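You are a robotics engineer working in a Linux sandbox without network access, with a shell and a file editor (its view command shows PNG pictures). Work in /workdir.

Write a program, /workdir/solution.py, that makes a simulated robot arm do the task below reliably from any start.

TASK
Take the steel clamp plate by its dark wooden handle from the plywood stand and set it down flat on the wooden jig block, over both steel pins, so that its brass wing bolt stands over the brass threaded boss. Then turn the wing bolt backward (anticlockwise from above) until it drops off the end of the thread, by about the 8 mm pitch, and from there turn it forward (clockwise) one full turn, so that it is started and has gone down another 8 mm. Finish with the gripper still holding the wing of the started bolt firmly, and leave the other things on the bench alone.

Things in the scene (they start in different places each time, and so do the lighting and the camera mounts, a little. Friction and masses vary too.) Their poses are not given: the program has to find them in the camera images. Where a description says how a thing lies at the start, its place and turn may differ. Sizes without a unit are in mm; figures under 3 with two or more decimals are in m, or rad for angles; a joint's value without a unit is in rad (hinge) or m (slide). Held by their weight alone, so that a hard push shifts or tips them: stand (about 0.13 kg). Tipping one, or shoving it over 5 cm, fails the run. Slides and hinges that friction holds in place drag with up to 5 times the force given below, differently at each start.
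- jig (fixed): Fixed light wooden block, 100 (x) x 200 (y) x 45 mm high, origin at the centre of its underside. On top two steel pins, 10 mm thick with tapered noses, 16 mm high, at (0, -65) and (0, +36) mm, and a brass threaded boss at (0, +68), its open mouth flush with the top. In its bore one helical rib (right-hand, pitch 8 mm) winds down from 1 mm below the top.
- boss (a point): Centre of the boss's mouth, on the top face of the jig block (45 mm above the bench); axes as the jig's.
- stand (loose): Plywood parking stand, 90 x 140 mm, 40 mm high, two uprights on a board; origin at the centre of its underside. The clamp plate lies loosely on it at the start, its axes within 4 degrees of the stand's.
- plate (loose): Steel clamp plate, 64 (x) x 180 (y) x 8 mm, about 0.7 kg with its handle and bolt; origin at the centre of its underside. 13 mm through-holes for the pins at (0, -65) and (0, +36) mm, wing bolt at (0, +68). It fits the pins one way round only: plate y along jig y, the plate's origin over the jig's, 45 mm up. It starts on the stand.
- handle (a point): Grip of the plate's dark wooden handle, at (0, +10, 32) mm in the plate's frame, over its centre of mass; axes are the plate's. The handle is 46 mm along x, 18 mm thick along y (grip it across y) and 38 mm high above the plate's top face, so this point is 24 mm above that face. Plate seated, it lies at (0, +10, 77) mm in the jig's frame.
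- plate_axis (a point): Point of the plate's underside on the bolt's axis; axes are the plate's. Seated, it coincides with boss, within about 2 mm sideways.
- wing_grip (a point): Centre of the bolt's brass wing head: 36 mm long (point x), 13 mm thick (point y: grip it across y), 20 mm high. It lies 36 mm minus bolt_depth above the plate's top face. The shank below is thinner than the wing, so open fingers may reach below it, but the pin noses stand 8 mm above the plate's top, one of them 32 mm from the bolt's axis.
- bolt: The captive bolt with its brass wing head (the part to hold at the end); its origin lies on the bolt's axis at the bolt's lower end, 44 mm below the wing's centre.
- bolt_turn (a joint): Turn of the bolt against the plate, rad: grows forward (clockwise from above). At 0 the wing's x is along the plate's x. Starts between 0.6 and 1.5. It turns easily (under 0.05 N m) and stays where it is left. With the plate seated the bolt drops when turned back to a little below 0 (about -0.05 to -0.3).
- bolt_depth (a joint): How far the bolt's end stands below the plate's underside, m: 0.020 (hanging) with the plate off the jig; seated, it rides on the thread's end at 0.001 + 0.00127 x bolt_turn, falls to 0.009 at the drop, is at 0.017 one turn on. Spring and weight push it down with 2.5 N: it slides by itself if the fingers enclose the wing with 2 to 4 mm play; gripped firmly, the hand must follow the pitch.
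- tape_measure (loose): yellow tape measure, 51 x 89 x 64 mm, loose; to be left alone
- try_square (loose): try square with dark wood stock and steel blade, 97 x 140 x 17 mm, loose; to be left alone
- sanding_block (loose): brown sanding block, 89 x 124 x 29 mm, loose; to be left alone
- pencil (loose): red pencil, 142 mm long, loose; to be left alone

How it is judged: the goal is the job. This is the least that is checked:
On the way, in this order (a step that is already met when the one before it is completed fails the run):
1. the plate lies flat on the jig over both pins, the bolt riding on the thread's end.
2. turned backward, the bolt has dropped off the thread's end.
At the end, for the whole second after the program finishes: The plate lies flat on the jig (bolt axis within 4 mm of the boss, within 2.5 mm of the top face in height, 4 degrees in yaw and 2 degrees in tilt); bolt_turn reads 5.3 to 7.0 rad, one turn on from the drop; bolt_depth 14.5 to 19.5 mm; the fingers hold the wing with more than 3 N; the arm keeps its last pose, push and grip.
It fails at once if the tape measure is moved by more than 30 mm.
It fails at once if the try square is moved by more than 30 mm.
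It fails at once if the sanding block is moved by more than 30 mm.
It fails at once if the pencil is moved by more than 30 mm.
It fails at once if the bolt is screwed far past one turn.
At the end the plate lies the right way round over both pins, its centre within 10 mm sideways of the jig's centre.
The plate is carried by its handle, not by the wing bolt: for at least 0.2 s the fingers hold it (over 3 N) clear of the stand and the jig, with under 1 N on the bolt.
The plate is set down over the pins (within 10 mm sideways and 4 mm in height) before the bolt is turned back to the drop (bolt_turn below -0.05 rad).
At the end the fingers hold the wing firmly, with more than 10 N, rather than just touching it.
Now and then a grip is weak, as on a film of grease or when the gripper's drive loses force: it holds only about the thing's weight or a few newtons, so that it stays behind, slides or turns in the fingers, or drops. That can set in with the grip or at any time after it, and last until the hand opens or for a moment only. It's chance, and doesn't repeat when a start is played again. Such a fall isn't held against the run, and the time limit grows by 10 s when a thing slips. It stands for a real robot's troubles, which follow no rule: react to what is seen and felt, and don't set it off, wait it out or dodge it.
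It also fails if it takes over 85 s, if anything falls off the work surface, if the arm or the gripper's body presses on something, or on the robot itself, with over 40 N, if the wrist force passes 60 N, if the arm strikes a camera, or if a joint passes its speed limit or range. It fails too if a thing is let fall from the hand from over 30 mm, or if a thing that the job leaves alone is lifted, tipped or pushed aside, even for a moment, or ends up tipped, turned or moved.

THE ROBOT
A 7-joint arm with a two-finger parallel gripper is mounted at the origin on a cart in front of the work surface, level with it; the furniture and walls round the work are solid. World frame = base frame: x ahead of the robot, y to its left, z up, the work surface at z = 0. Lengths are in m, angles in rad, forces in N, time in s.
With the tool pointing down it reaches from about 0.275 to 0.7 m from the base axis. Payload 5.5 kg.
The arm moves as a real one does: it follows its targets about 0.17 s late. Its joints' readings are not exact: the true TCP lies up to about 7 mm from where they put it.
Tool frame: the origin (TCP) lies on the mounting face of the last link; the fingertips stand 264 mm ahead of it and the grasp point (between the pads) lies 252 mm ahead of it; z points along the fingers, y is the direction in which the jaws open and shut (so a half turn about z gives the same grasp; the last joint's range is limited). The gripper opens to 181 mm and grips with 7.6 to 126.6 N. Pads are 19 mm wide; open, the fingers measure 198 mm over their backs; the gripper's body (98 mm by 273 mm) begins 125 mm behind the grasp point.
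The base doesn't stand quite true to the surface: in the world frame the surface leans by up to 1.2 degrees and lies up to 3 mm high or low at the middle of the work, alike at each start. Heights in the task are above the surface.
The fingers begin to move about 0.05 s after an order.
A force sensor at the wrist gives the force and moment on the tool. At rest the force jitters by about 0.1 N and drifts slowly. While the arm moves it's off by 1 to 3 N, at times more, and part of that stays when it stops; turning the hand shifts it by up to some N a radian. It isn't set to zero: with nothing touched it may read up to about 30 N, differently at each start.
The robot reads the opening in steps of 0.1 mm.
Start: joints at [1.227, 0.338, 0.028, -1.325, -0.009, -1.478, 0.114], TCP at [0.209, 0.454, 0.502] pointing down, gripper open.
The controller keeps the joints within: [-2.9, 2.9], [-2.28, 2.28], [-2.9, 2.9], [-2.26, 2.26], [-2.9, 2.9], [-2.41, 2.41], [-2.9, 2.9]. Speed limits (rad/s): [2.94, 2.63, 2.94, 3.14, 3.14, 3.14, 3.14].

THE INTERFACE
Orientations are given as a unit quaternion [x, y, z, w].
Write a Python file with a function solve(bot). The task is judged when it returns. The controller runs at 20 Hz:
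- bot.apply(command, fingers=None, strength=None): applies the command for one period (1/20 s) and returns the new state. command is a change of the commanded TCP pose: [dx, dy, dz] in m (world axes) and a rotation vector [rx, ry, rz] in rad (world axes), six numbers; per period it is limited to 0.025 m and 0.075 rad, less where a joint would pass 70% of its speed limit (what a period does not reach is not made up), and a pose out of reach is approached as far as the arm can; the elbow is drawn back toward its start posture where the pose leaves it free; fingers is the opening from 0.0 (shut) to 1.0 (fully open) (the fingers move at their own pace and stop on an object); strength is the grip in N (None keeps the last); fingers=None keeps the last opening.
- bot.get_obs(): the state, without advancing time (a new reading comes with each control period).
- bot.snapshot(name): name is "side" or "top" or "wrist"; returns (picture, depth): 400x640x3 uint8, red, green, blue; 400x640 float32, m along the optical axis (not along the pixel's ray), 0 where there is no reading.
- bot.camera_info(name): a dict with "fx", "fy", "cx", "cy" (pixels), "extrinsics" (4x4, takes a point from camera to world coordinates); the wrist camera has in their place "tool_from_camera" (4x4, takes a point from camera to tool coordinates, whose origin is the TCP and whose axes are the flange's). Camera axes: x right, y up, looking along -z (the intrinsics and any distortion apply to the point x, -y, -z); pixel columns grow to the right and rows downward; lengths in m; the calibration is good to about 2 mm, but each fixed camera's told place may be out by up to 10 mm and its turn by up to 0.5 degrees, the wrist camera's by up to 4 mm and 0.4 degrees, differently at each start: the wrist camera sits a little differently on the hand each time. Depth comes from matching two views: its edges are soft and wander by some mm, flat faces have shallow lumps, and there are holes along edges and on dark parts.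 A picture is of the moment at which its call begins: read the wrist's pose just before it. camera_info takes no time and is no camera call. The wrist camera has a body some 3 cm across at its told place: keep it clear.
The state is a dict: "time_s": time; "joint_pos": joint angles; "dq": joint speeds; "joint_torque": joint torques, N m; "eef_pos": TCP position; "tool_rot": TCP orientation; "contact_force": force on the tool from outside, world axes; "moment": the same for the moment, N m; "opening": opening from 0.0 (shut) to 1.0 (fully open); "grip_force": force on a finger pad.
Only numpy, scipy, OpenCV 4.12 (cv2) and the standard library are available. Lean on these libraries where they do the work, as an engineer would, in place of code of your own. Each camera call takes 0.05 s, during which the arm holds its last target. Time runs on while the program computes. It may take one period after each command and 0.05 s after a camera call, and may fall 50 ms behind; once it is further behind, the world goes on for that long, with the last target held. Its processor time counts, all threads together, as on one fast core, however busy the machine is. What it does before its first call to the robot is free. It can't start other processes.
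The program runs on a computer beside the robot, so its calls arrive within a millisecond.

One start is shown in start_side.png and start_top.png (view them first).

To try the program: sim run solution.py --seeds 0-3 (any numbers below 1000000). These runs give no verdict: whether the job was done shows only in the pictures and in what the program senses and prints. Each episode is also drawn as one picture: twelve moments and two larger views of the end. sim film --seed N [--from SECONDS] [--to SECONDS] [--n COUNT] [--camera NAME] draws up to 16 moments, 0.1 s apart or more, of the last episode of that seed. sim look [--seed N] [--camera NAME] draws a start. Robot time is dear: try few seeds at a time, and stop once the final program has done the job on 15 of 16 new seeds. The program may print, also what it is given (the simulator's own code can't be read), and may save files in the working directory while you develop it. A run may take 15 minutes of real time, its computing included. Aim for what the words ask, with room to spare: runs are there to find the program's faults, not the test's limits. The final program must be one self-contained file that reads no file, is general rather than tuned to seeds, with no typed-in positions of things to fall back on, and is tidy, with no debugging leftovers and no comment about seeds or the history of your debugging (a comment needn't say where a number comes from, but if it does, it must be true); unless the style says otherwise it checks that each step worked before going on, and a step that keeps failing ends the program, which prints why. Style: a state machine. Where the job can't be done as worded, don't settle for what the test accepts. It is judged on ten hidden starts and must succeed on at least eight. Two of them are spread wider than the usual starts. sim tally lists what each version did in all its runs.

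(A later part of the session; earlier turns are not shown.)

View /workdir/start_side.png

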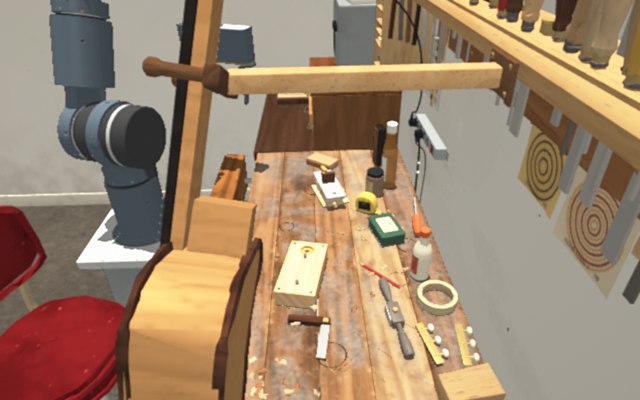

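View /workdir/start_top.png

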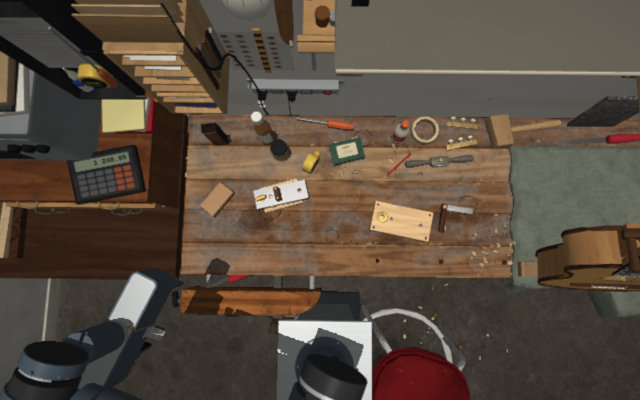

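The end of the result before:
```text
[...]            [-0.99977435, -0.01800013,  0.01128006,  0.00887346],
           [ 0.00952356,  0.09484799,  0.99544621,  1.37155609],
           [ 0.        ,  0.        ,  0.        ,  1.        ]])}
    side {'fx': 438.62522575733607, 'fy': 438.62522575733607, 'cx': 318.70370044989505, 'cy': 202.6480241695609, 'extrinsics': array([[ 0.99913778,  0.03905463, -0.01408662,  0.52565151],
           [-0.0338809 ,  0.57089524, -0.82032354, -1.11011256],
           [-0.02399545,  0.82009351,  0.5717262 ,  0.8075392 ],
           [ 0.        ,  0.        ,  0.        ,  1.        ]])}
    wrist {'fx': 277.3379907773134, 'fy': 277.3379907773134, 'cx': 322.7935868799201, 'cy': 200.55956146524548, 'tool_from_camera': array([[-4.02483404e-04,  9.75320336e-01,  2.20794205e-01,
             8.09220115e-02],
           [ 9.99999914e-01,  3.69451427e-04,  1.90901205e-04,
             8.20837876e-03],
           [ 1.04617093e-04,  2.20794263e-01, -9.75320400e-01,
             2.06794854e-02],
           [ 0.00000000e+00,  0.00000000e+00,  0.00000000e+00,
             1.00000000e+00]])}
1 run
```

```bash
cd /workdir; cat > v.py <<'E'
import numpy as np, cv2, pickle
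from scipy.spatial.transform import Rotation as Rot
def cloud(depth,info,T):
    v,u=np.mgrid[:400,:640]
    P=np.stack([(u-info['cx'])/info['fx']*depth,-(v-info['cy'])/info['fy']*depth,-depth],-1)
    return P@T[:3,:3].T+T[:3,3]
def hm(z,lo,hi,valid):
    im=cv2.applyColorMap(np.clip((z-lo)/(hi-lo)*255,0,255).astype(np.uint8),cv2.COLORMAP_TURBO); im[~valid]=0; return im
def toolT(o):
    T=np.eye(4);T[:3,:3]=Rot.from_quat(o['tool_rot']).as_matrix();T[:3,3]=o['eef_pos'];return T
E
python3 -c "
from v import *
D=pickle.load(open('d/start.pkl','rb'))
(im,d),info=D['top']
P=cloud(d,info,info['extrinsics'])
a=np.vstack([cv2.resize(x[80:300,150:560],None,fx=3,fy=3,interpolation=cv2.INTER_NEAREST) for x in (im[...,::-1],hm(P[...,2],-.02,.2,d>0))])
cv2.imwrite('m.png',a)
for u,v in [(248,110),(271,143),(397,115),(205,128),(180,110),(180,265),(500,265),(500,110),(243,200),(357,198),(250,297),(300,78),(420,40)]: print(u,v,P[v,u].round(3))
"
```

View /workdir/m.png

```text
248 110 [0.782 0.224 0.233]
271 143 [0.716 0.175 0.086]
397 115 [ 0.786 -0.238  0.146]
205 128 [0.759 0.383 0.128]
180 110 [ 0.871  0.521 -0.024]
180 265 [ 0.313  0.505 -0.005]
500 265 [0.401 0.009 1.372]
500 110 [ 0.833 -0.624  0.036]
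243 200 [0.53  0.276 0.051]
357 198 [ 0.53  -0.111  0.047]
250 297 [0.2   0.26  0.007]
300 78 [0.868 0.067 0.257]
420 40 [ 0.617 -0.103  0.957]
```

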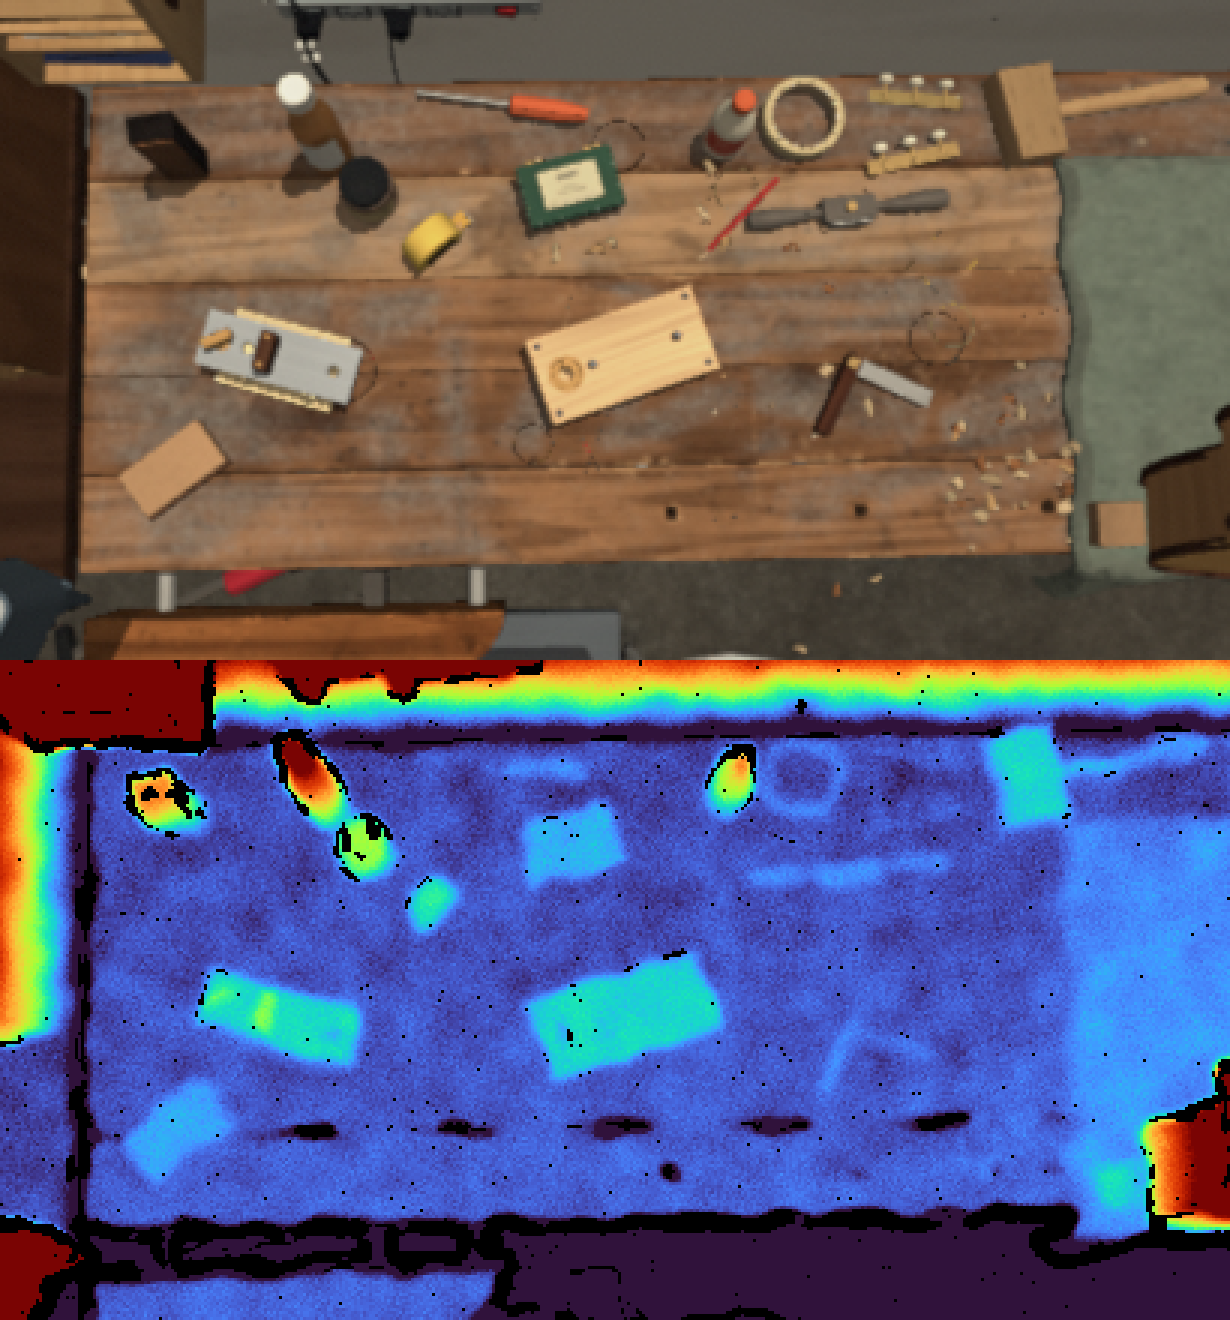

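```bash
cd /workdir; cat > p1.py <<'E'
import numpy as np, pickle, time, cv2, os
from scipy.spatial.transform import Rotation as Rot
def cloud(depth,info,T):
    v,u=np.mgrid[:400,:640]
    P=np.stack([(u-info['cx'])/info['fx']*depth,-(v-info['cy'])/info['fy']*depth,-depth],-1)
    return P@T[:3,:3].T+T[:3,3]
def down(yaw): return Rot.from_euler('z',yaw)*Rot.from_euler('x',np.pi)
def solve(bot):
    o=bot.get_obs(); D={}; L=[]
    im,d=bot.snapshot('top'); info=bot.camera_info('top'); D['top']=(im,d,info)
    P=cloud(d,info,info['extrinsics'])
    m=(d>0)&(P[...,2]>.03)&(P[...,2]<.11)&(P[...,0]>.33)&(P[...,0]<.7)&(abs(P[...,1])<.45)
    n,lab=cv2.connectedComponents(m.astype(np.uint8)); R=[]
    for i in range(1,n):
        p=P[lab==i][:,:2].astype(np.float32)
        if len(p)<500: continue
        c,(w,h),a=cv2.minAreaRect(p); a=np.radians(a)
        if w>h: w,h,a=h,w,a+np.pi/2
        a=(a+np.pi/2)%np.pi-np.pi/2
        R.append((w,h,np.array(c),a))
    R.sort(key=lambda r:r[0]); print(R)
    cp=np.array(o['eef_pos']); cr=Rot.from_quat(o['tool_rot'])
    def go(p,r,f=None,v=.25,settle=12):
        nonlocal cp,cr
        dp=p-cp; dr=(r*cr.inv()).as_rotvec()
        n=int(max(np.linalg.norm(dp)/v,np.linalg.norm(dr)/.8,.3)*1.6*20)
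        s=np.linspace(0,1,n+1); s=s*s*(3-2*s)
        for ds in np.diff(s): L.append(bot.apply(np.r_[dp*ds,dr*ds],fingers=f))
        for _ in range(settle): L.append(bot.apply(np.zeros(6),fingers=f))
        cp,cr=p,r
        o=L[-1]; print(round(o['time_s'],2),((o['eef_pos']-p)*1e3).round(2),((Rot.from_quat(o['tool_rot'])*r.inv()).as_rotvec()*1e3).round(1),o['joint_pos'].round(2),o['contact_force'].round(1),o['opening'])
    def snap(k):
        o=bot.get_obs(); D[k]=(*bot.snapshot('wrist'),bot.camera_info('wrist'),o)
    _,_,c,a=R[0]
    go(np.r_[c,.5],down(a)); snap('p0')
    go(np.r_[c,.40],down(a)); snap('p1')
    go(np.r_[c,.375],down(a),f=.25); snap('p2')
    go(np.r_[c,.42],down(a),f=0); snap('p3')
    _,_,c,a=R[-1]
    go(np.r_[c,.42],down(a),f=1); snap('j0')
    go(np.r_[c,.34],down(a),f=1); snap('j1')
    go(np.r_[c,.34],down(a+1.2),f=.1); snap('j2')
    go(np.r_[c,.34],down(a-1.2),f=.1); snap('j3')
    D['L']=L
    pickle.dump(D,open('d/g%d.pkl'%len(os.listdir('d')),'wb'))
E
sim run p1.py --seeds 1; ls d
```

```text
seed 1: ran (21.17 s, 0.12 s of it while the program computed)
  peaks (forces smoothed over 0.04 s; joint_speed as a share of its limit): {'wrist_N': 2.48, 'joint_speed': 0.24}
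  printed:
    [(0.07045204192399979, 0.18402305245399475, array([0.53444195, 0.28091112]), np.float64(-0.276138246582299)), (0.10066157579421997, 0.20878618955612183, array([ 0.53206968, -0.11692449]), np.float64(0.2595506645089569))]
    3.51 [0.67 0.62 0.9 ] [ 0.5 -2.1  0.2] [ 0.58  0.62 -0.02 -0.89  0.01 -1.63  0.84] [ -2.  -11.5  -5.4] 1.0000331785003318
    4.76 [-1.13  2.08  0.16] [2.4 1.1 3.1] [ 0.58  0.64 -0.   -1.15  0.   -1.36  0.85] [ -1.7 -11.5  -5.5] 1.0000331785003318
    5.86 [ 0.23  0.1  -1.49] [-1.9  1.7 -0.1] [ 0.56  0.65  0.03 -1.2  -0.02 -1.29  0.86] [ -1.8 -11.9  -5.4] 0.24986728599867283
    6.96 [ 0.15  0.09 -0.19] [-0.7 -0.2 -0.1] [ 0.54  0.61  0.07 -1.13 -0.04 -1.4   0.87] [ -1.7 -11.4  -5.5] 0.0022561380225613803
    10.11 [0.03 0.17 0.54] [-0.3 -1.1  0.6] [-0.14  0.48  0.03 -1.35 -0.02 -1.31 -0.37] [ -0.7 -12.4  -5.2] 1.0000331785003318
    11.26 [0.4  0.12 0.37] [ 0.4 -0.9  0.3] [-0.13  0.55  0.02 -1.48 -0.01 -1.11 -0.37] [ -0.2 -12.4  -5.4] 1.0000331785003318
    14.31 [-0.27 -0.05  1.95] [-0.7 -3.   0.9] [-0.22  0.51  0.15 -1.53 -0.08 -1.11 -1.51] [  2.7 -11.2  -5.3] 0.09983410749834108
    19.76 [ 0.02 -0.01  0.46] [-0.6 -0.1 -0.3] [-0.02  0.6  -0.17 -1.42  0.1  -1.13  0.74] [ -2.5 -10.2  -5.6] 0.09983410749834108
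seed 1 drawn, picture: /workdir/pics/film_2_1.png
1 run
g1.pkl
start.pkl
```

```bash
cd /workdir; python3 -c "
from v import *
D=pickle.load(open('d/g1.pkl','rb'))
for nm,ks in (('m',['p0','p1','p2','p3']),('m2',['j0','j1','j2','j3'])):
  rows=[]
  for k in ks:
    im,d,info,o=D[k]
    P=cloud(d,info,toolT(o)@info['tool_from_camera'])
    rows.append(np.hstack([im[...,::-1],hm(P[...,2],-.01,.1,d>0)]))
  cv2.imwrite(nm+'.png',np.vstack(rows))
"
```

View /workdir/m.png

View /workdir/m2.png

View /workdir/pics/film_2_1.png

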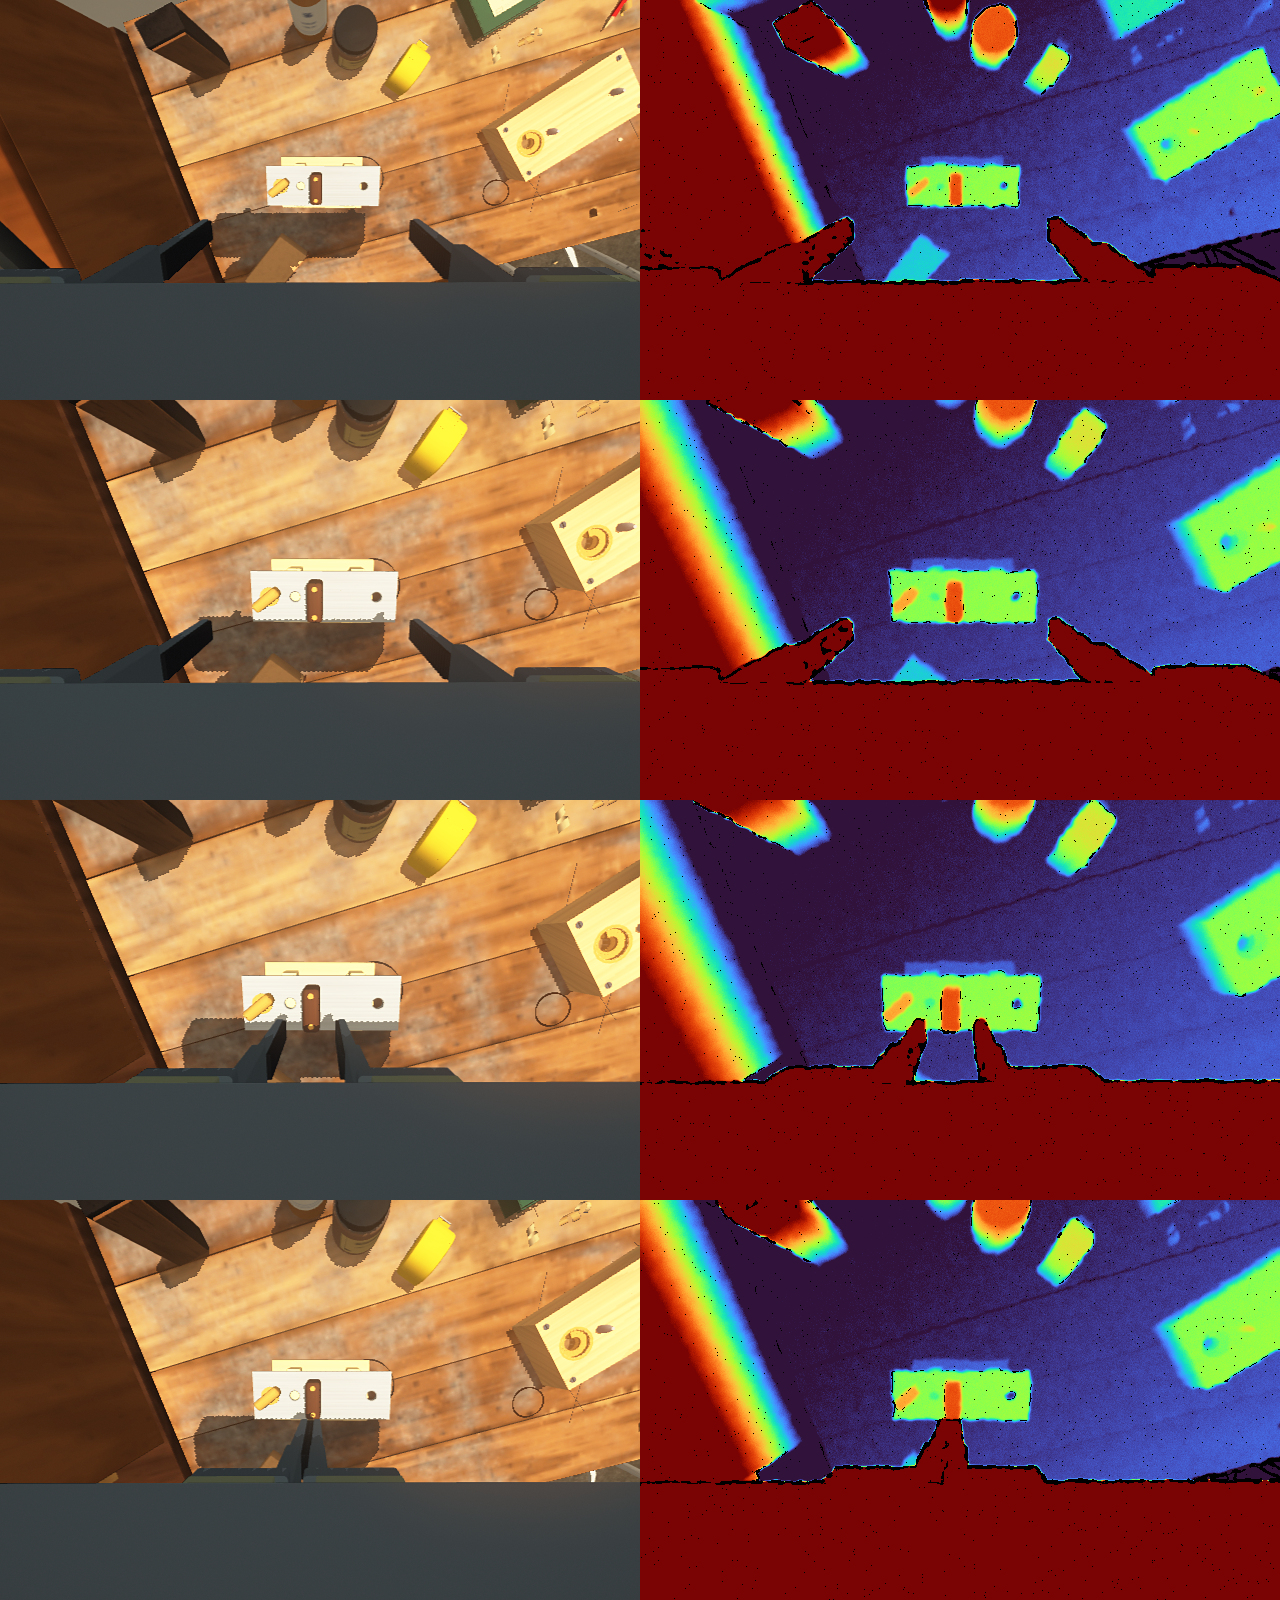

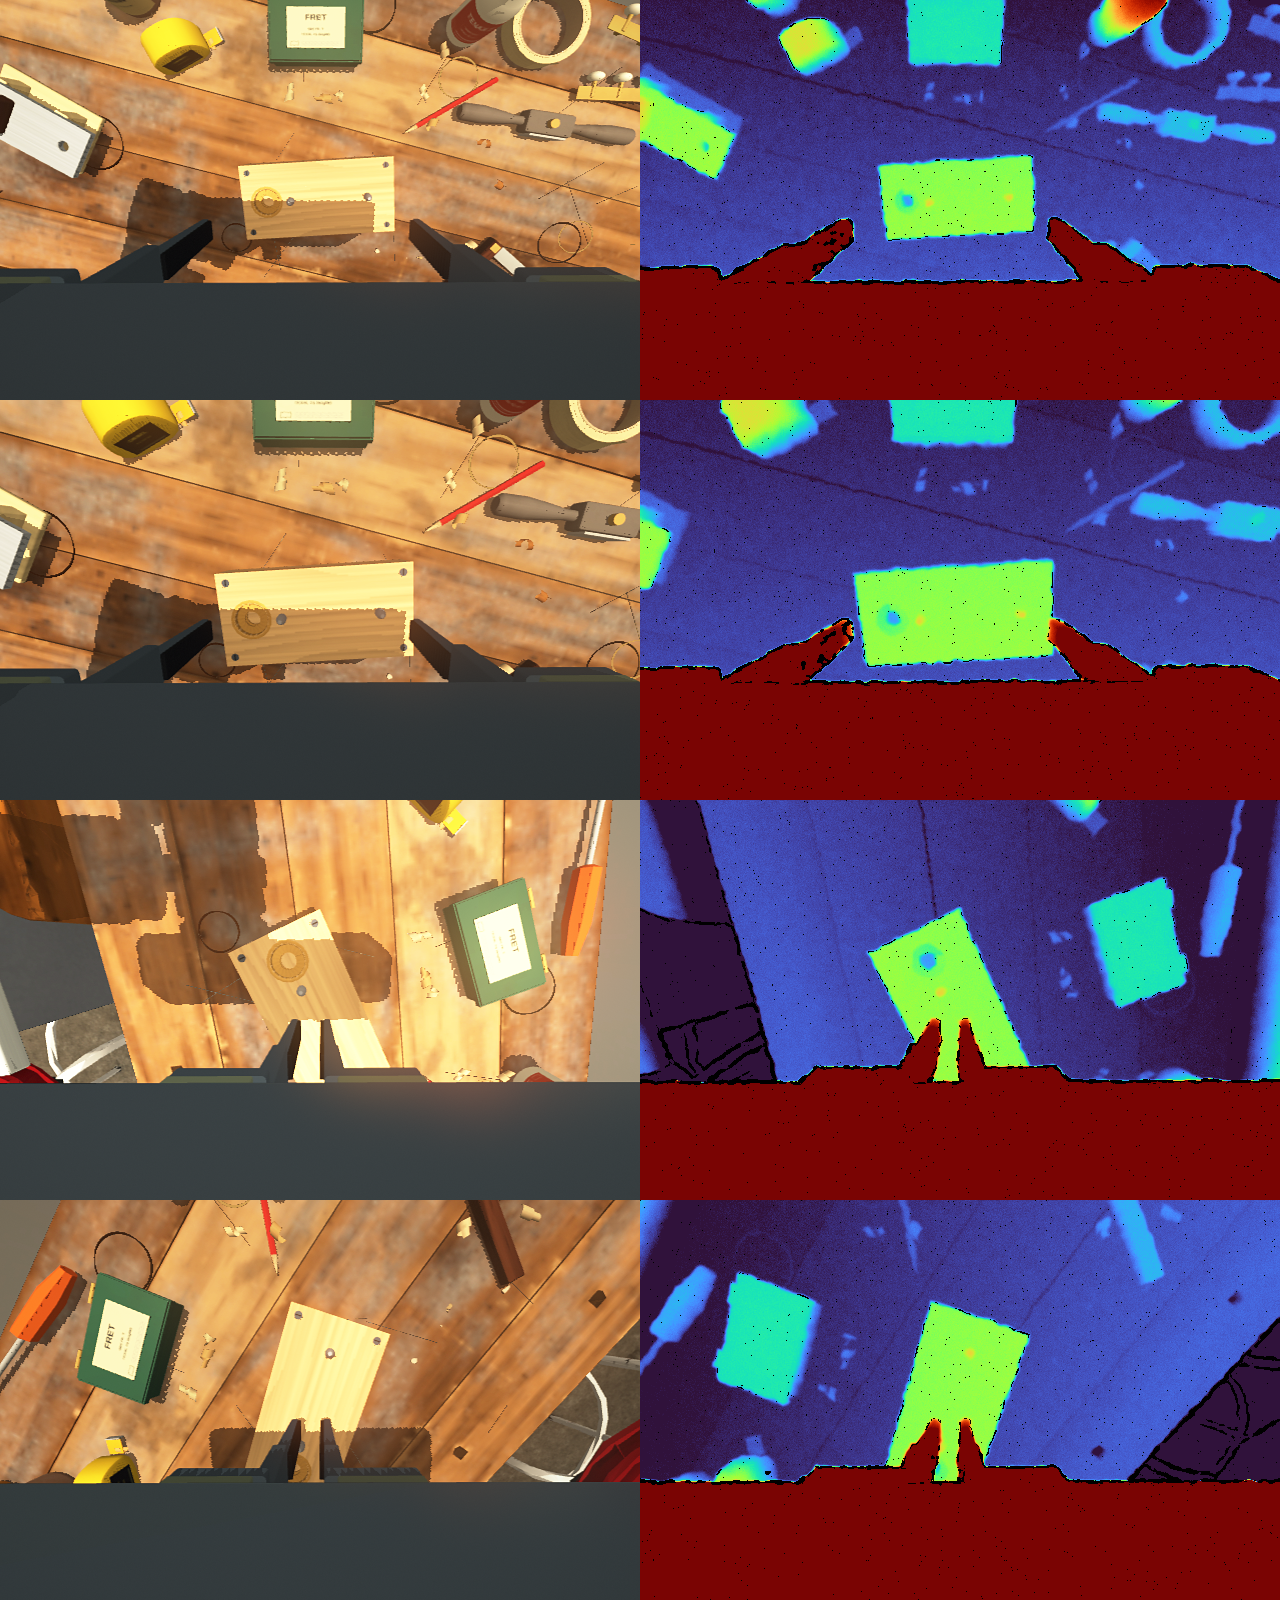

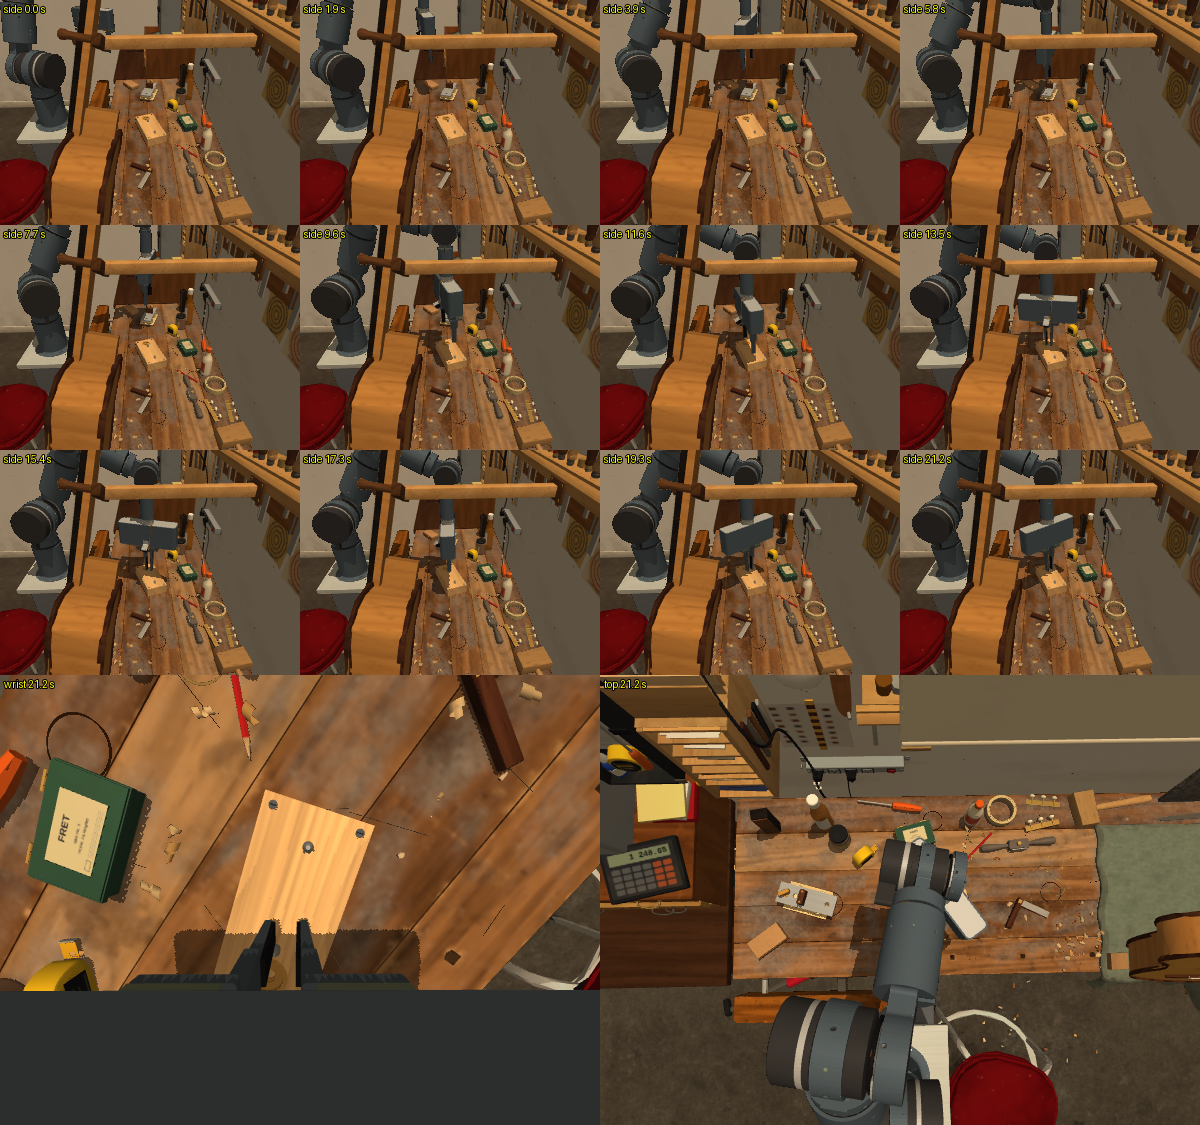

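```bash
cd /workdir; python3 -c "
from v import *
np.set_printoptions(suppress=True,linewidth=200)
D=pickle.load(open('d/g1.pkl','rb'))
L=D['L']
for o in L[60:140]+L[215:300:2]:
    T=toolT(o); g=T@[0,0,.252,1]
    print(round(o['time_s'],2),(o['eef_pos']*1e3).round(2),(g[:3]*1e3).round(2),o['contact_force'].round(1),o['moment'].round(2),round(o['opening']*181,1),round(o['grip_force'],1))
rows=[]
for k in ['p2','j1']:
    im,d,info,o=D[k]
    P=cloud(d,info,toolT(o)@info['tool_from_camera'])
    rows+=[cv2.resize(x[150:275,200:430],None,fx=3.4,fy=3.4,interpolation=cv2.INTER_CUBIC) for x in (im[...,::-1],hm(P[...,2],.02,.1,d>0))]
cv2.imwrite('m.png',np.vstack([np.hstack(rows[:2]),np.hstack(rows[2:])]))
"
```

View /workdir/m.png

```text
3.16 [534.71 281.49 499.54] [534.73 281.35 247.54] [ -1.6 -11.7  -5.5] [-0.02  0.09 -0.18] 181.0 0.0
3.21 [535.03 281.76 499.29] [535.04 281.61 247.29] [ -1.5 -11.7  -5.8] [-0.01  0.09 -0.19] 181.0 0.0
3.26 [535.35 282.02 499.06] [535.35 281.84 247.06] [ -1.5 -11.6  -5.7] [-0.01  0.09 -0.18] 181.0 0.0
3.31 [535.6  282.18 499.11] [535.69 282.05 247.11] [ -1.8 -11.5  -5.9] [-0.02  0.09 -0.18] 181.0 0.0
3.36 [535.76 282.23 499.64] [536.11 282.26 247.64] [ -2.2 -11.6  -5.8] [-0.02  0.09 -0.18] 181.0 0.0
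3.41 [535.74 282.13 500.37] [536.37 282.32 248.37] [ -1.4 -11.6  -5.1] [ 0.01  0.05 -0.18] 181.0 0.0
3.46 [535.47 281.85 500.76] [536.12 282.05 248.76] [ -1.8 -11.7  -5.1] [-0.02  0.07 -0.17] 181.0 0.0
3.51 [535.11 281.53 500.9 ] [535.64 281.65 248.9 ] [ -2.  -11.5  -5.4] [-0.02  0.1  -0.18] 181.0 0.0
3.61 [534.58 281.12 500.94] [534.85 281.11 248.94] [ -1.5 -11.5  -5.8] [-0.01  0.1  -0.17] 181.0 0.0
3.66 [534.36 281.   500.77] [534.44 280.91 248.77] [ -1.4 -11.3  -5.4] [ 0.02  0.06 -0.18] 181.0 0.0
3.71 [534.17 280.82 499.77] [534.02 280.57 247.77] [ -2.2 -11.9  -4.7] [-0.06  0.17 -0.17] 181.0 0.0
3.76 [534.46 280.95 496.97] [534.69 280.93 244.97] [ -1.4 -11.4  -4.5] [-0.01  0.1  -0.18] 181.0 0.0
3.81 [534.74 281.1  491.79] [535.28 281.29 239.79] [ -1.5 -11.6  -4. ] [ 0.    0.08 -0.18] 181.0 0.0
3.86 [534.86 281.15 484.37] [535.4  281.33 232.37] [ -2.  -11.6  -5. ] [-0.01  0.1  -0.18] 181.0 0.0
3.91 [534.91 281.13 475.5 ] [535.51 281.36 223.5 ] [ -2.7 -11.6  -5.3] [-0.03  0.1  -0.17] 181.0 0.0
3.96 [534.88 281.04 465.83] [535.74 281.43 213.83] [ -2.6 -11.2  -6.6] [ 0.03  0.11 -0.18] 181.0 0.0
4.01 [534.9  280.57 455.84] [536.21 281.04 203.85] [ -2.3 -11.   -5.9] [ 0.02  0.11 -0.18] 181.0 0.0
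4.06 [534.97 279.93 445.45] [536.67 280.28 193.46] [ -1.3 -11.2  -5.3] [-0.    0.11 -0.19] 181.0 0.0
4.11 [535.06 279.35 434.97] [536.91 279.41 182.98] [ -0.8 -12.2  -5.8] [-0.09  0.05 -0.18] 181.0 0.0
4.16 [534.98 279.11 425.04] [536.57 279.03 173.05] [ -1.4 -11.6  -6.1] [-0.01  0.1  -0.18] 181.0 0.0
4.21 [534.84 278.98 416.66] [536.05 278.67 164.66] [ -1.4 -12.1  -7.1] [-0.01  0.1  -0.18] 181.0 0.0
4.26 [534.73 278.86 410.59] [535.6  278.32 158.59] [ -1.8 -12.4  -6.9] [-0.03  0.12 -0.17] 181.0 0.0
4.31 [534.78 278.87 406.89] [535.56 278.26 154.89] [ -1.4 -11.9  -6.8] [-0.03  0.12 -0.16] 181.0 0.0
4.36 [534.97 278.98 404.96] [535.89 278.45 152.96] [ -1.6 -11.7  -5.9] [-0.01  0.09 -0.18] 181.0 0.0
4.41 [535.13 279.08 404.02] [536.24 278.66 152.03] [ -1.9 -11.6  -5.5] [-0.    0.09 -0.18] 181.0 0.0
4.46 [535.16 279.09 403.53] [536.39 278.74 151.53] [ -1.9 -11.8  -5.5] [ 0.    0.09 -0.17] 181.0 0.0
4.51 [535.05 279.12 403.08] [536.25 278.8  151.08] [ -1.5 -12.4  -5.4] [-0.07  0.07 -0.18] 181.0 0.0
4.56 [534.7  279.71 402.51] [535.66 279.52 150.51] [ -1.4 -12.2  -5.3] [-0.06  0.08 -0.18] 181.0 0.0
4.61 [534.16 280.82 401.85] [534.77 280.91 149.85] [ -1.5 -12.1  -5.1] [-0.03  0.08 -0.19] 181.0 0.0
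4.66 [533.61 282.04 401.19] [533.82 282.46 149.19] [ -1.6 -11.9  -5.6] [-0.    0.1  -0.18] 181.0 0.0
4.71 [533.26 282.87 400.59] [533.09 283.59 148.59] [ -2.  -11.3  -5.8] [ 0.09  0.14 -0.2 ] 181.0 0.0
4.76 [533.31 282.99 400.16] [533.02 283.6  148.16] [ -1.7 -11.5  -5.5] [ 0.01  0.1  -0.18] 181.0 0.0
4.86 [533.83 282.28 399.52] [533.5  282.43 147.52] [ -1.5 -11.7  -5.3] [-0.01  0.08 -0.18] 181.0 0.0
4.91 [534.09 281.91 399.24] [533.75 281.94 147.24] [ -1.8 -11.9  -5.3] [-0.03  0.1  -0.19] 176.3 0.0
4.96 [534.34 281.61 398.76] [534.12 281.58 146.76] [ -2.  -12.2  -5.2] [-0.04  0.09 -0.18] 167.5 0.0
5.01 [534.54 281.4  397.8 ] [534.53 281.41 145.8 ] [ -1.9 -11.9  -4.9] [-0.03  0.08 -0.18] 157.3 0.0
5.06 [534.6  281.25 396.22] [534.84 281.37 144.22] [ -2.1 -11.7  -5. ] [-0.03  0.09 -0.16] 146.7 0.0
5.11 [534.52 281.11 394.1 ] [535.04 281.38 142.1 ] [ -1.6 -11.6  -5. ] [-0.02  0.08 -0.17] 135.9 0.0
5.16 [534.39 280.97 391.48] [535.16 281.37 139.48] [ -1.8 -12.1  -4.8] [-0.04  0.08 -0.18] 125.1 0.0
5.21 [534.3  280.87 388.2 ] [535.15 281.29 136.2 ] [ -1.5 -11.5  -5.2] [-0.03  0.1  -0.19] 114.1 0.0
5.26 [534.24 280.8  384.55] [534.97 281.11 132.55] [ -1.8 -11.2  -6.3] [-0.02  0.09 -0.18] 103.2 0.0
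5.31 [534.2  280.76 381.05] [534.66 280.86 129.05] [ -2.  -11.7  -5.8] [-0.03  0.09 -0.19] 92.3 0.0
5.36 [534.19 280.74 378.27] [534.34 280.64 126.27] [ -1.8 -12.3  -6.1] [-0.02  0.1  -0.19] 81.4 0.0
5.41 [534.25 280.78 376.52] [534.21 280.55 124.52] [ -2.  -12.1  -6.2] [-0.02  0.1  -0.19] 70.4 0.0
5.46 [534.35 280.86 375.7 ] [534.31 280.62 123.7 ] [ -1.8 -12.   -5.8] [-0.02  0.1  -0.18] 59.6 0.0
5.51 [534.48 280.94 375.38] [534.5  280.75 123.38] [ -1.8 -11.9  -5.4] [-0.01  0.09 -0.19] 50.5 0.0
5.56 [534.58 280.99 375.11] [534.62 280.82 123.11] [ -1.5 -11.8  -5.3] [-0.01  0.09 -0.19] 47.1 0.0
5.61 [534.62 281.01 374.82] [534.62 280.81 122.82] [ -1.9 -11.7  -5.4] [-0.01  0.09 -0.18] 45.9 0.0
5.66 [534.64 281.01 374.54] [534.56 280.75 122.54] [ -1.9 -11.8  -5.3] [-0.01  0.09 -0.19] 45.4 0.0
5.71 [534.64 281.   374.26] [534.47 280.68 122.26] [ -2.  -11.8  -5.6] [-0.01  0.08 -0.18] 45.3 0.0
5.76 [534.65 281.   374.  ] [534.39 280.62 122.  ] [ -2.  -11.7  -5.3] [-0.01  0.09 -0.19] 45.3 0.0
5.81 [534.66 281.01 373.75] [534.32 280.57 121.75] [ -2.  -11.9  -5.4] [-0.02  0.08 -0.18] 45.2 0.0
5.86 [534.68 281.02 373.51] [534.24 280.53 121.51] [ -1.8 -11.9  -5.4] [-0.01  0.08 -0.19] 45.2 0.0
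5.96 [534.68 281.04 373.12] [534.1  280.48 121.12] [ -2.  -11.7  -5.7] [-0.01  0.09 -0.17] 45.2 0.0
6.01 [534.69 281.07 373.36] [534.19 280.57 121.36] [ -2.1 -11.7  -5.6] [-0.02  0.09 -0.17] 40.5 0.0
6.06 [534.75 281.06 374.08] [534.54 280.72 122.08] [ -1.7 -12.   -5.6] [-0.02  0.1  -0.18] 31.8 0.0
6.11 [534.37 280.79 375.39] [534.1  280.35 123.39] [ -0.5 -10.4  -6.1] [ 0.08 -0.08 -0.18] 21.6 0.0
6.16 [533.15 280.03 378.01] [531.77 278.87 126.02] [ -2.2 -12.   -7.7] [-0.07  0.17 -0.19] 10.9 0.0
6.21 [532.77 279.84 383.23] [531.   278.43 131.24] [ -2.8 -11.9  -6.7] [-0.06  0.16 -0.18] 3.8 0.0
6.26 [533.23 280.16 390.54] [531.97 279.09 138.55] [ -1.8 -11.3  -5.5] [-0.01  0.11 -0.19] 1.3 0.0
6.31 [533.82 280.57 398.46] [533.34 280.   146.46] [ -1.4 -11.7  -5.5] [ 0.    0.06 -0.18] 0.5 0.0
6.36 [534.11 280.78 405.7 ] [534.18 280.59 153.7 ] [ -1.8 -11.3  -5.1] [-0.    0.07 -0.18] 0.4 0.0
6.41 [534.21 280.86 411.72] [534.62 280.91 159.72] [ -1.6 -11.3  -4. ] [-0.02  0.11 -0.18] 0.4 0.0
6.46 [534.33 280.93 416.05] [535.01 281.18 164.05] [ -1.6 -11.7  -4.6] [ 0.    0.09 -0.17] 0.4 0.0
6.51 [534.4  280.95 418.51] [535.17 281.26 166.51] [ -1.3 -11.9  -4.6] [ 0.    0.08 -0.19] 0.4 0.0
6.56 [534.37 280.88 419.48] [534.99 281.08 167.48] [ -1.5 -11.5  -5. ] [-0.01  0.09 -0.17] 0.4 0.0
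6.61 [534.31 280.79 419.65] [534.65 280.79 167.65] [ -1.6 -11.7  -5.8] [-0.01  0.1  -0.19] 0.4 0.0
6.66 [534.27 280.73 419.67] [534.42 280.59 167.67] [ -1.7 -11.7  -5.6] [-0.02  0.1  -0.17] 0.4 0.0
6.71 [534.29 280.73 419.67] [534.34 280.52 167.67] [ -1.7 -11.7  -5.4] [-0.02  0.1  -0.17] 0.4 0.0
6.76 [534.35 280.79 419.66] [534.35 280.54 167.66] [ -1.6 -11.6  -5.4] [-0.01  0.1  -0.18] 0.4 0.0
6.81 [534.41 280.85 419.63] [534.38 280.6  167.63] [ -1.5 -11.5  -5.6] [-0.02  0.09 -0.17] 0.4 0.0
6.86 [534.47 280.91 419.59] [534.43 280.66 167.59] [ -1.5 -11.4  -5.5] [-0.01  0.09 -0.17] 0.4 0.0
6.91 [534.54 280.97 419.6 ] [534.51 280.72 167.6 ] [ -1.6 -11.6  -5.7] [-0.    0.1  -0.18] 0.4 0.0
6.96 [534.59 281.   419.81] [534.65 280.82 167.81] [ -1.7 -11.4  -5.5] [-0.01  0.09 -0.18] 0.4 0.0
7.06 [534.67 281.04 420.41] [534.97 281.02 168.41] [ -1.4 -11.7  -5.6] [-0.02  0.09 -0.16] 0.4 0.0
7.11 [534.7  281.04 420.66] [535.1  281.09 168.66] [ -1.7 -11.4  -5.4] [ 0.    0.1  -0.18] 5.2 0.0
7.16 [534.79 280.88 420.94] [535.29 281.01 168.94] [ -1.9 -11.3  -5.8] [ 0.    0.12 -0.19] 14.0 0.0
7.21 [535.01 280.38 421.41] [535.68 280.64 169.41] [ -2.1 -11.5  -5.9] [ 0.01  0.11 -0.17] 24.1 0.0
7.26 [535.39 279.32 422.24] [536.34 279.79 170.24] [ -1.4 -11.1  -5.3] [ 0.08  0.05 -0.18] 34.7 0.0
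7.31 [535.42 277.21 422.71] [536.3  277.59 170.71] [ -1.5 -11.1  -4.7] [ 0.07  0.02 -0.18] 45.5 0.0
11.16 [ 532.64 -116.9   340.54] [ 532.94 -116.78   88.54] [ -0.2 -12.4  -5.7] [-0.05  0.1  -0.21] 181.0 0.0
11.26 [ 532.47 -116.81  340.37] [ 532.7  -116.7    88.37] [ -0.2 -12.4  -5.4] [-0.06  0.11 -0.21] 181.0 0.0
11.41 [ 532.3  -116.84  340.26] [ 532.47 -116.76   88.26] [ -0.2 -12.6  -5.6] [-0.06  0.11 -0.22] 176.3 0.0
11.51 [ 532.2  -116.83  340.14] [ 532.3  -116.74   88.14] [ -0.  -12.8  -5.7] [-0.07  0.1  -0.22] 157.3 0.0
11.61 [ 531.91 -116.8   339.85] [ 531.84 -116.69   87.85] [ -0.5 -12.5  -5.5] [-0.05  0.09 -0.21] 135.9 0.0
11.71 [ 531.52 -116.64  339.29] [ 531.12 -116.36   87.29] [ -0.4 -13.2  -5.7] [-0.09  0.11 -0.21] 114.1 0.0
11.81 [ 531.72 -116.07  338.99] [ 531.27 -115.53   86.99] [ -0.3 -12.7  -5.6] [-0.09  0.1  -0.21] 92.3 0.0
11.91 [ 531.95 -115.75  339.23] [ 531.68 -115.03   87.23] [ -0.1 -12.3  -5.2] [-0.05  0.09 -0.21] 70.4 0.0
12.01 [ 531.88 -115.95  339.37] [ 531.66 -115.26   87.37] [  0.7 -13.2  -5.6] [-0.08  0.09 -0.22] 48.7 0.0
12.11 [ 531.83 -116.05  339.37] [ 531.59 -115.36   87.37] [  0.3 -12.5  -5.9] [-0.08  0.1  -0.21] 27.0 0.0
12.21 [ 531.83 -116.03  339.33] [ 531.57 -115.3    87.34] [  0.5 -12.4  -5. ] [-0.08  0.09 -0.19] 19.2 0.0
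12.31 [ 531.83 -116.02  339.33] [ 531.55 -115.27   87.33] [  0.9 -12.6  -5.4] [-0.09  0.09 -0.2 ] 18.3 0.0
12.41 [ 531.83 -116.03  339.33] [ 531.54 -115.25   87.33] [  0.6 -12.7  -5. ] [-0.09  0.09 -0.21] 18.1 0.0
12.51 [ 531.82 -116.03  339.33] [ 531.52 -115.23   87.33] [  0.6 -12.2  -4.5] [-0.1   0.07 -0.19] 18.1 0.0
12.61 [ 531.82 -116.03  339.33] [ 531.5  -115.2    87.33] [  1.1 -12.2  -5.3] [-0.1   0.08 -0.2 ] 18.1 0.0
12.71 [ 531.82 -116.03  339.33] [ 531.48 -115.17   87.33] [  1.2 -12.7  -4.7] [-0.1   0.07 -0.18] 18.1 0.0
12.81 [ 531.81 -116.02  339.33] [ 531.46 -115.15   87.33] [  1.6 -12.1  -5.5] [-0.12  0.07 -0.18] 18.1 0.0
12.91 [ 531.81 -116.02  339.33] [ 531.44 -115.12   87.33] [  2.3 -12.2  -5.4] [-0.12  0.07 -0.18] 18.1 0.0
13.01 [ 531.81 -116.02  339.33] [ 531.43 -115.1    87.33] [  1.9 -12.8  -4.9] [-0.12  0.06 -0.16] 18.1 0.0
13.11 [ 531.81 -116.01  339.33] [ 531.41 -115.08   87.33] [  2.  -11.4  -5.2] [-0.13  0.05 -0.15] 18.1 0.0
13.21 [ 531.81 -116.    339.33] [ 531.4  -115.05   87.33] [  2.4 -11.7  -4.8] [-0.13  0.06 -0.15] 18.1 0.0
13.31 [ 531.82 -115.99  339.33] [ 531.39 -115.03   87.34] [  2.8 -11.3  -5.6] [-0.13  0.05 -0.14] 18.1 0.0
13.41 [ 531.82 -115.98  339.34] [ 531.38 -115.01   87.34] [  2.4 -11.9  -5.6] [-0.13  0.04 -0.13] 18.1 0.0
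13.51 [ 531.82 -115.97  339.34] [ 531.38 -114.99   87.34] [  2.5 -11.4  -5.2] [-0.13  0.03 -0.12] 18.1 0.0
13.61 [ 531.83 -115.96  339.34] [ 531.39 -114.97   87.34] [  2.7 -11.7  -5.6] [-0.14  0.05 -0.13] 18.1 0.0
13.71 [ 531.83 -115.96  339.34] [ 531.39 -114.98   87.34] [  2.6 -11.3  -5.6] [-0.14  0.04 -0.12] 18.1 0.0
13.81 [ 531.83 -115.96  339.34] [ 531.39 -114.98   87.34] [  2.9 -11.4  -5.8] [-0.14  0.03 -0.12] 18.1 0.0
13.91 [ 531.49 -116.39  339.45] [ 530.97 -115.73   87.45] [  2.9 -11.1  -5.9] [-0.11  0.01 -0.11] 18.1 0.0
14.01 [ 530.48 -117.64  339.81] [ 529.72 -117.96   87.81] [  2.9 -11.6  -5.6] [-0.13  0.03 -0.12] 18.1 0.0
14.11 [ 530.31 -117.85  340.64] [ 529.9  -118.37   88.64] [  2.6 -11.4  -5.5] [-0.13  0.06 -0.12] 18.1 0.0
14.21 [ 531.25 -117.35  342.01] [ 531.82 -117.71   90.01] [  2.8 -11.2  -5. ] [-0.12  0.03 -0.11] 18.1 0.0
14.31 [ 531.8  -116.98  341.95] [ 532.55 -117.15   89.95] [  2.7 -11.2  -5.3] [-0.13  0.03 -0.11] 18.1 0.0
14.46 [ 532.06 -116.95  340.74] [ 532.38 -116.91   88.74] [  2.4 -11.1  -5.9] [-0.14  0.04 -0.1 ] 18.1 0.0
14.56 [ 532.21 -116.86  340.43] [ 532.48 -116.67   88.43] [  2.5 -11.   -5.7] [-0.12  0.04 -0.12] 18.1 0.0
14.66 [ 532.33 -116.87  340.47] [ 532.69 -116.64   88.47] [  2.6 -11.2  -5.6] [-0.13  0.04 -0.1 ] 18.1 0.0
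14.76 [ 532.37 -116.96  340.52] [ 532.81 -116.76   88.52] [  2.8 -11.2  -5.5] [-0.13  0.04 -0.11] 18.1 0.0
14.86 [ 532.42 -116.97  340.49] [ 532.91 -116.77   88.49] [  2.6 -11.3  -5.2] [-0.13  0.03 -0.12] 18.1 0.0
14.96 [ 532.49 -116.94  340.44] [ 533.04 -116.73   88.44] [  2.3 -11.6  -5.6] [-0.12  0.05 -0.12] 18.1 0.0
15.06 [ 532.37 -116.91  340.43] [ 532.74 -116.68   88.43] [  2.4 -11.3  -5.3] [-0.13  0.06 -0.11] 18.1 0.0
15.16 [ 532.27 -116.91  340.42] [ 532.51 -116.67   88.42] [  2.3 -11.7  -5.5] [-0.12  0.05 -0.13] 18.1 0.0
15.26 [ 532.25 -116.91  340.42] [ 532.48 -116.68   88.42] [  2.4 -11.4  -5.9] [-0.13  0.05 -0.14] 18.1 0.0
15.36 [ 532.26 -116.91  340.42] [ 532.5  -116.67   88.42] [  2.6 -12.1  -5.4] [-0.13  0.05 -0.15] 18.1 0.0
15.46 [ 532.26 -116.9   340.42] [ 532.51 -116.67   88.42] [  2.1 -12.   -5.5] [-0.12  0.06 -0.15] 18.1 0.0
```

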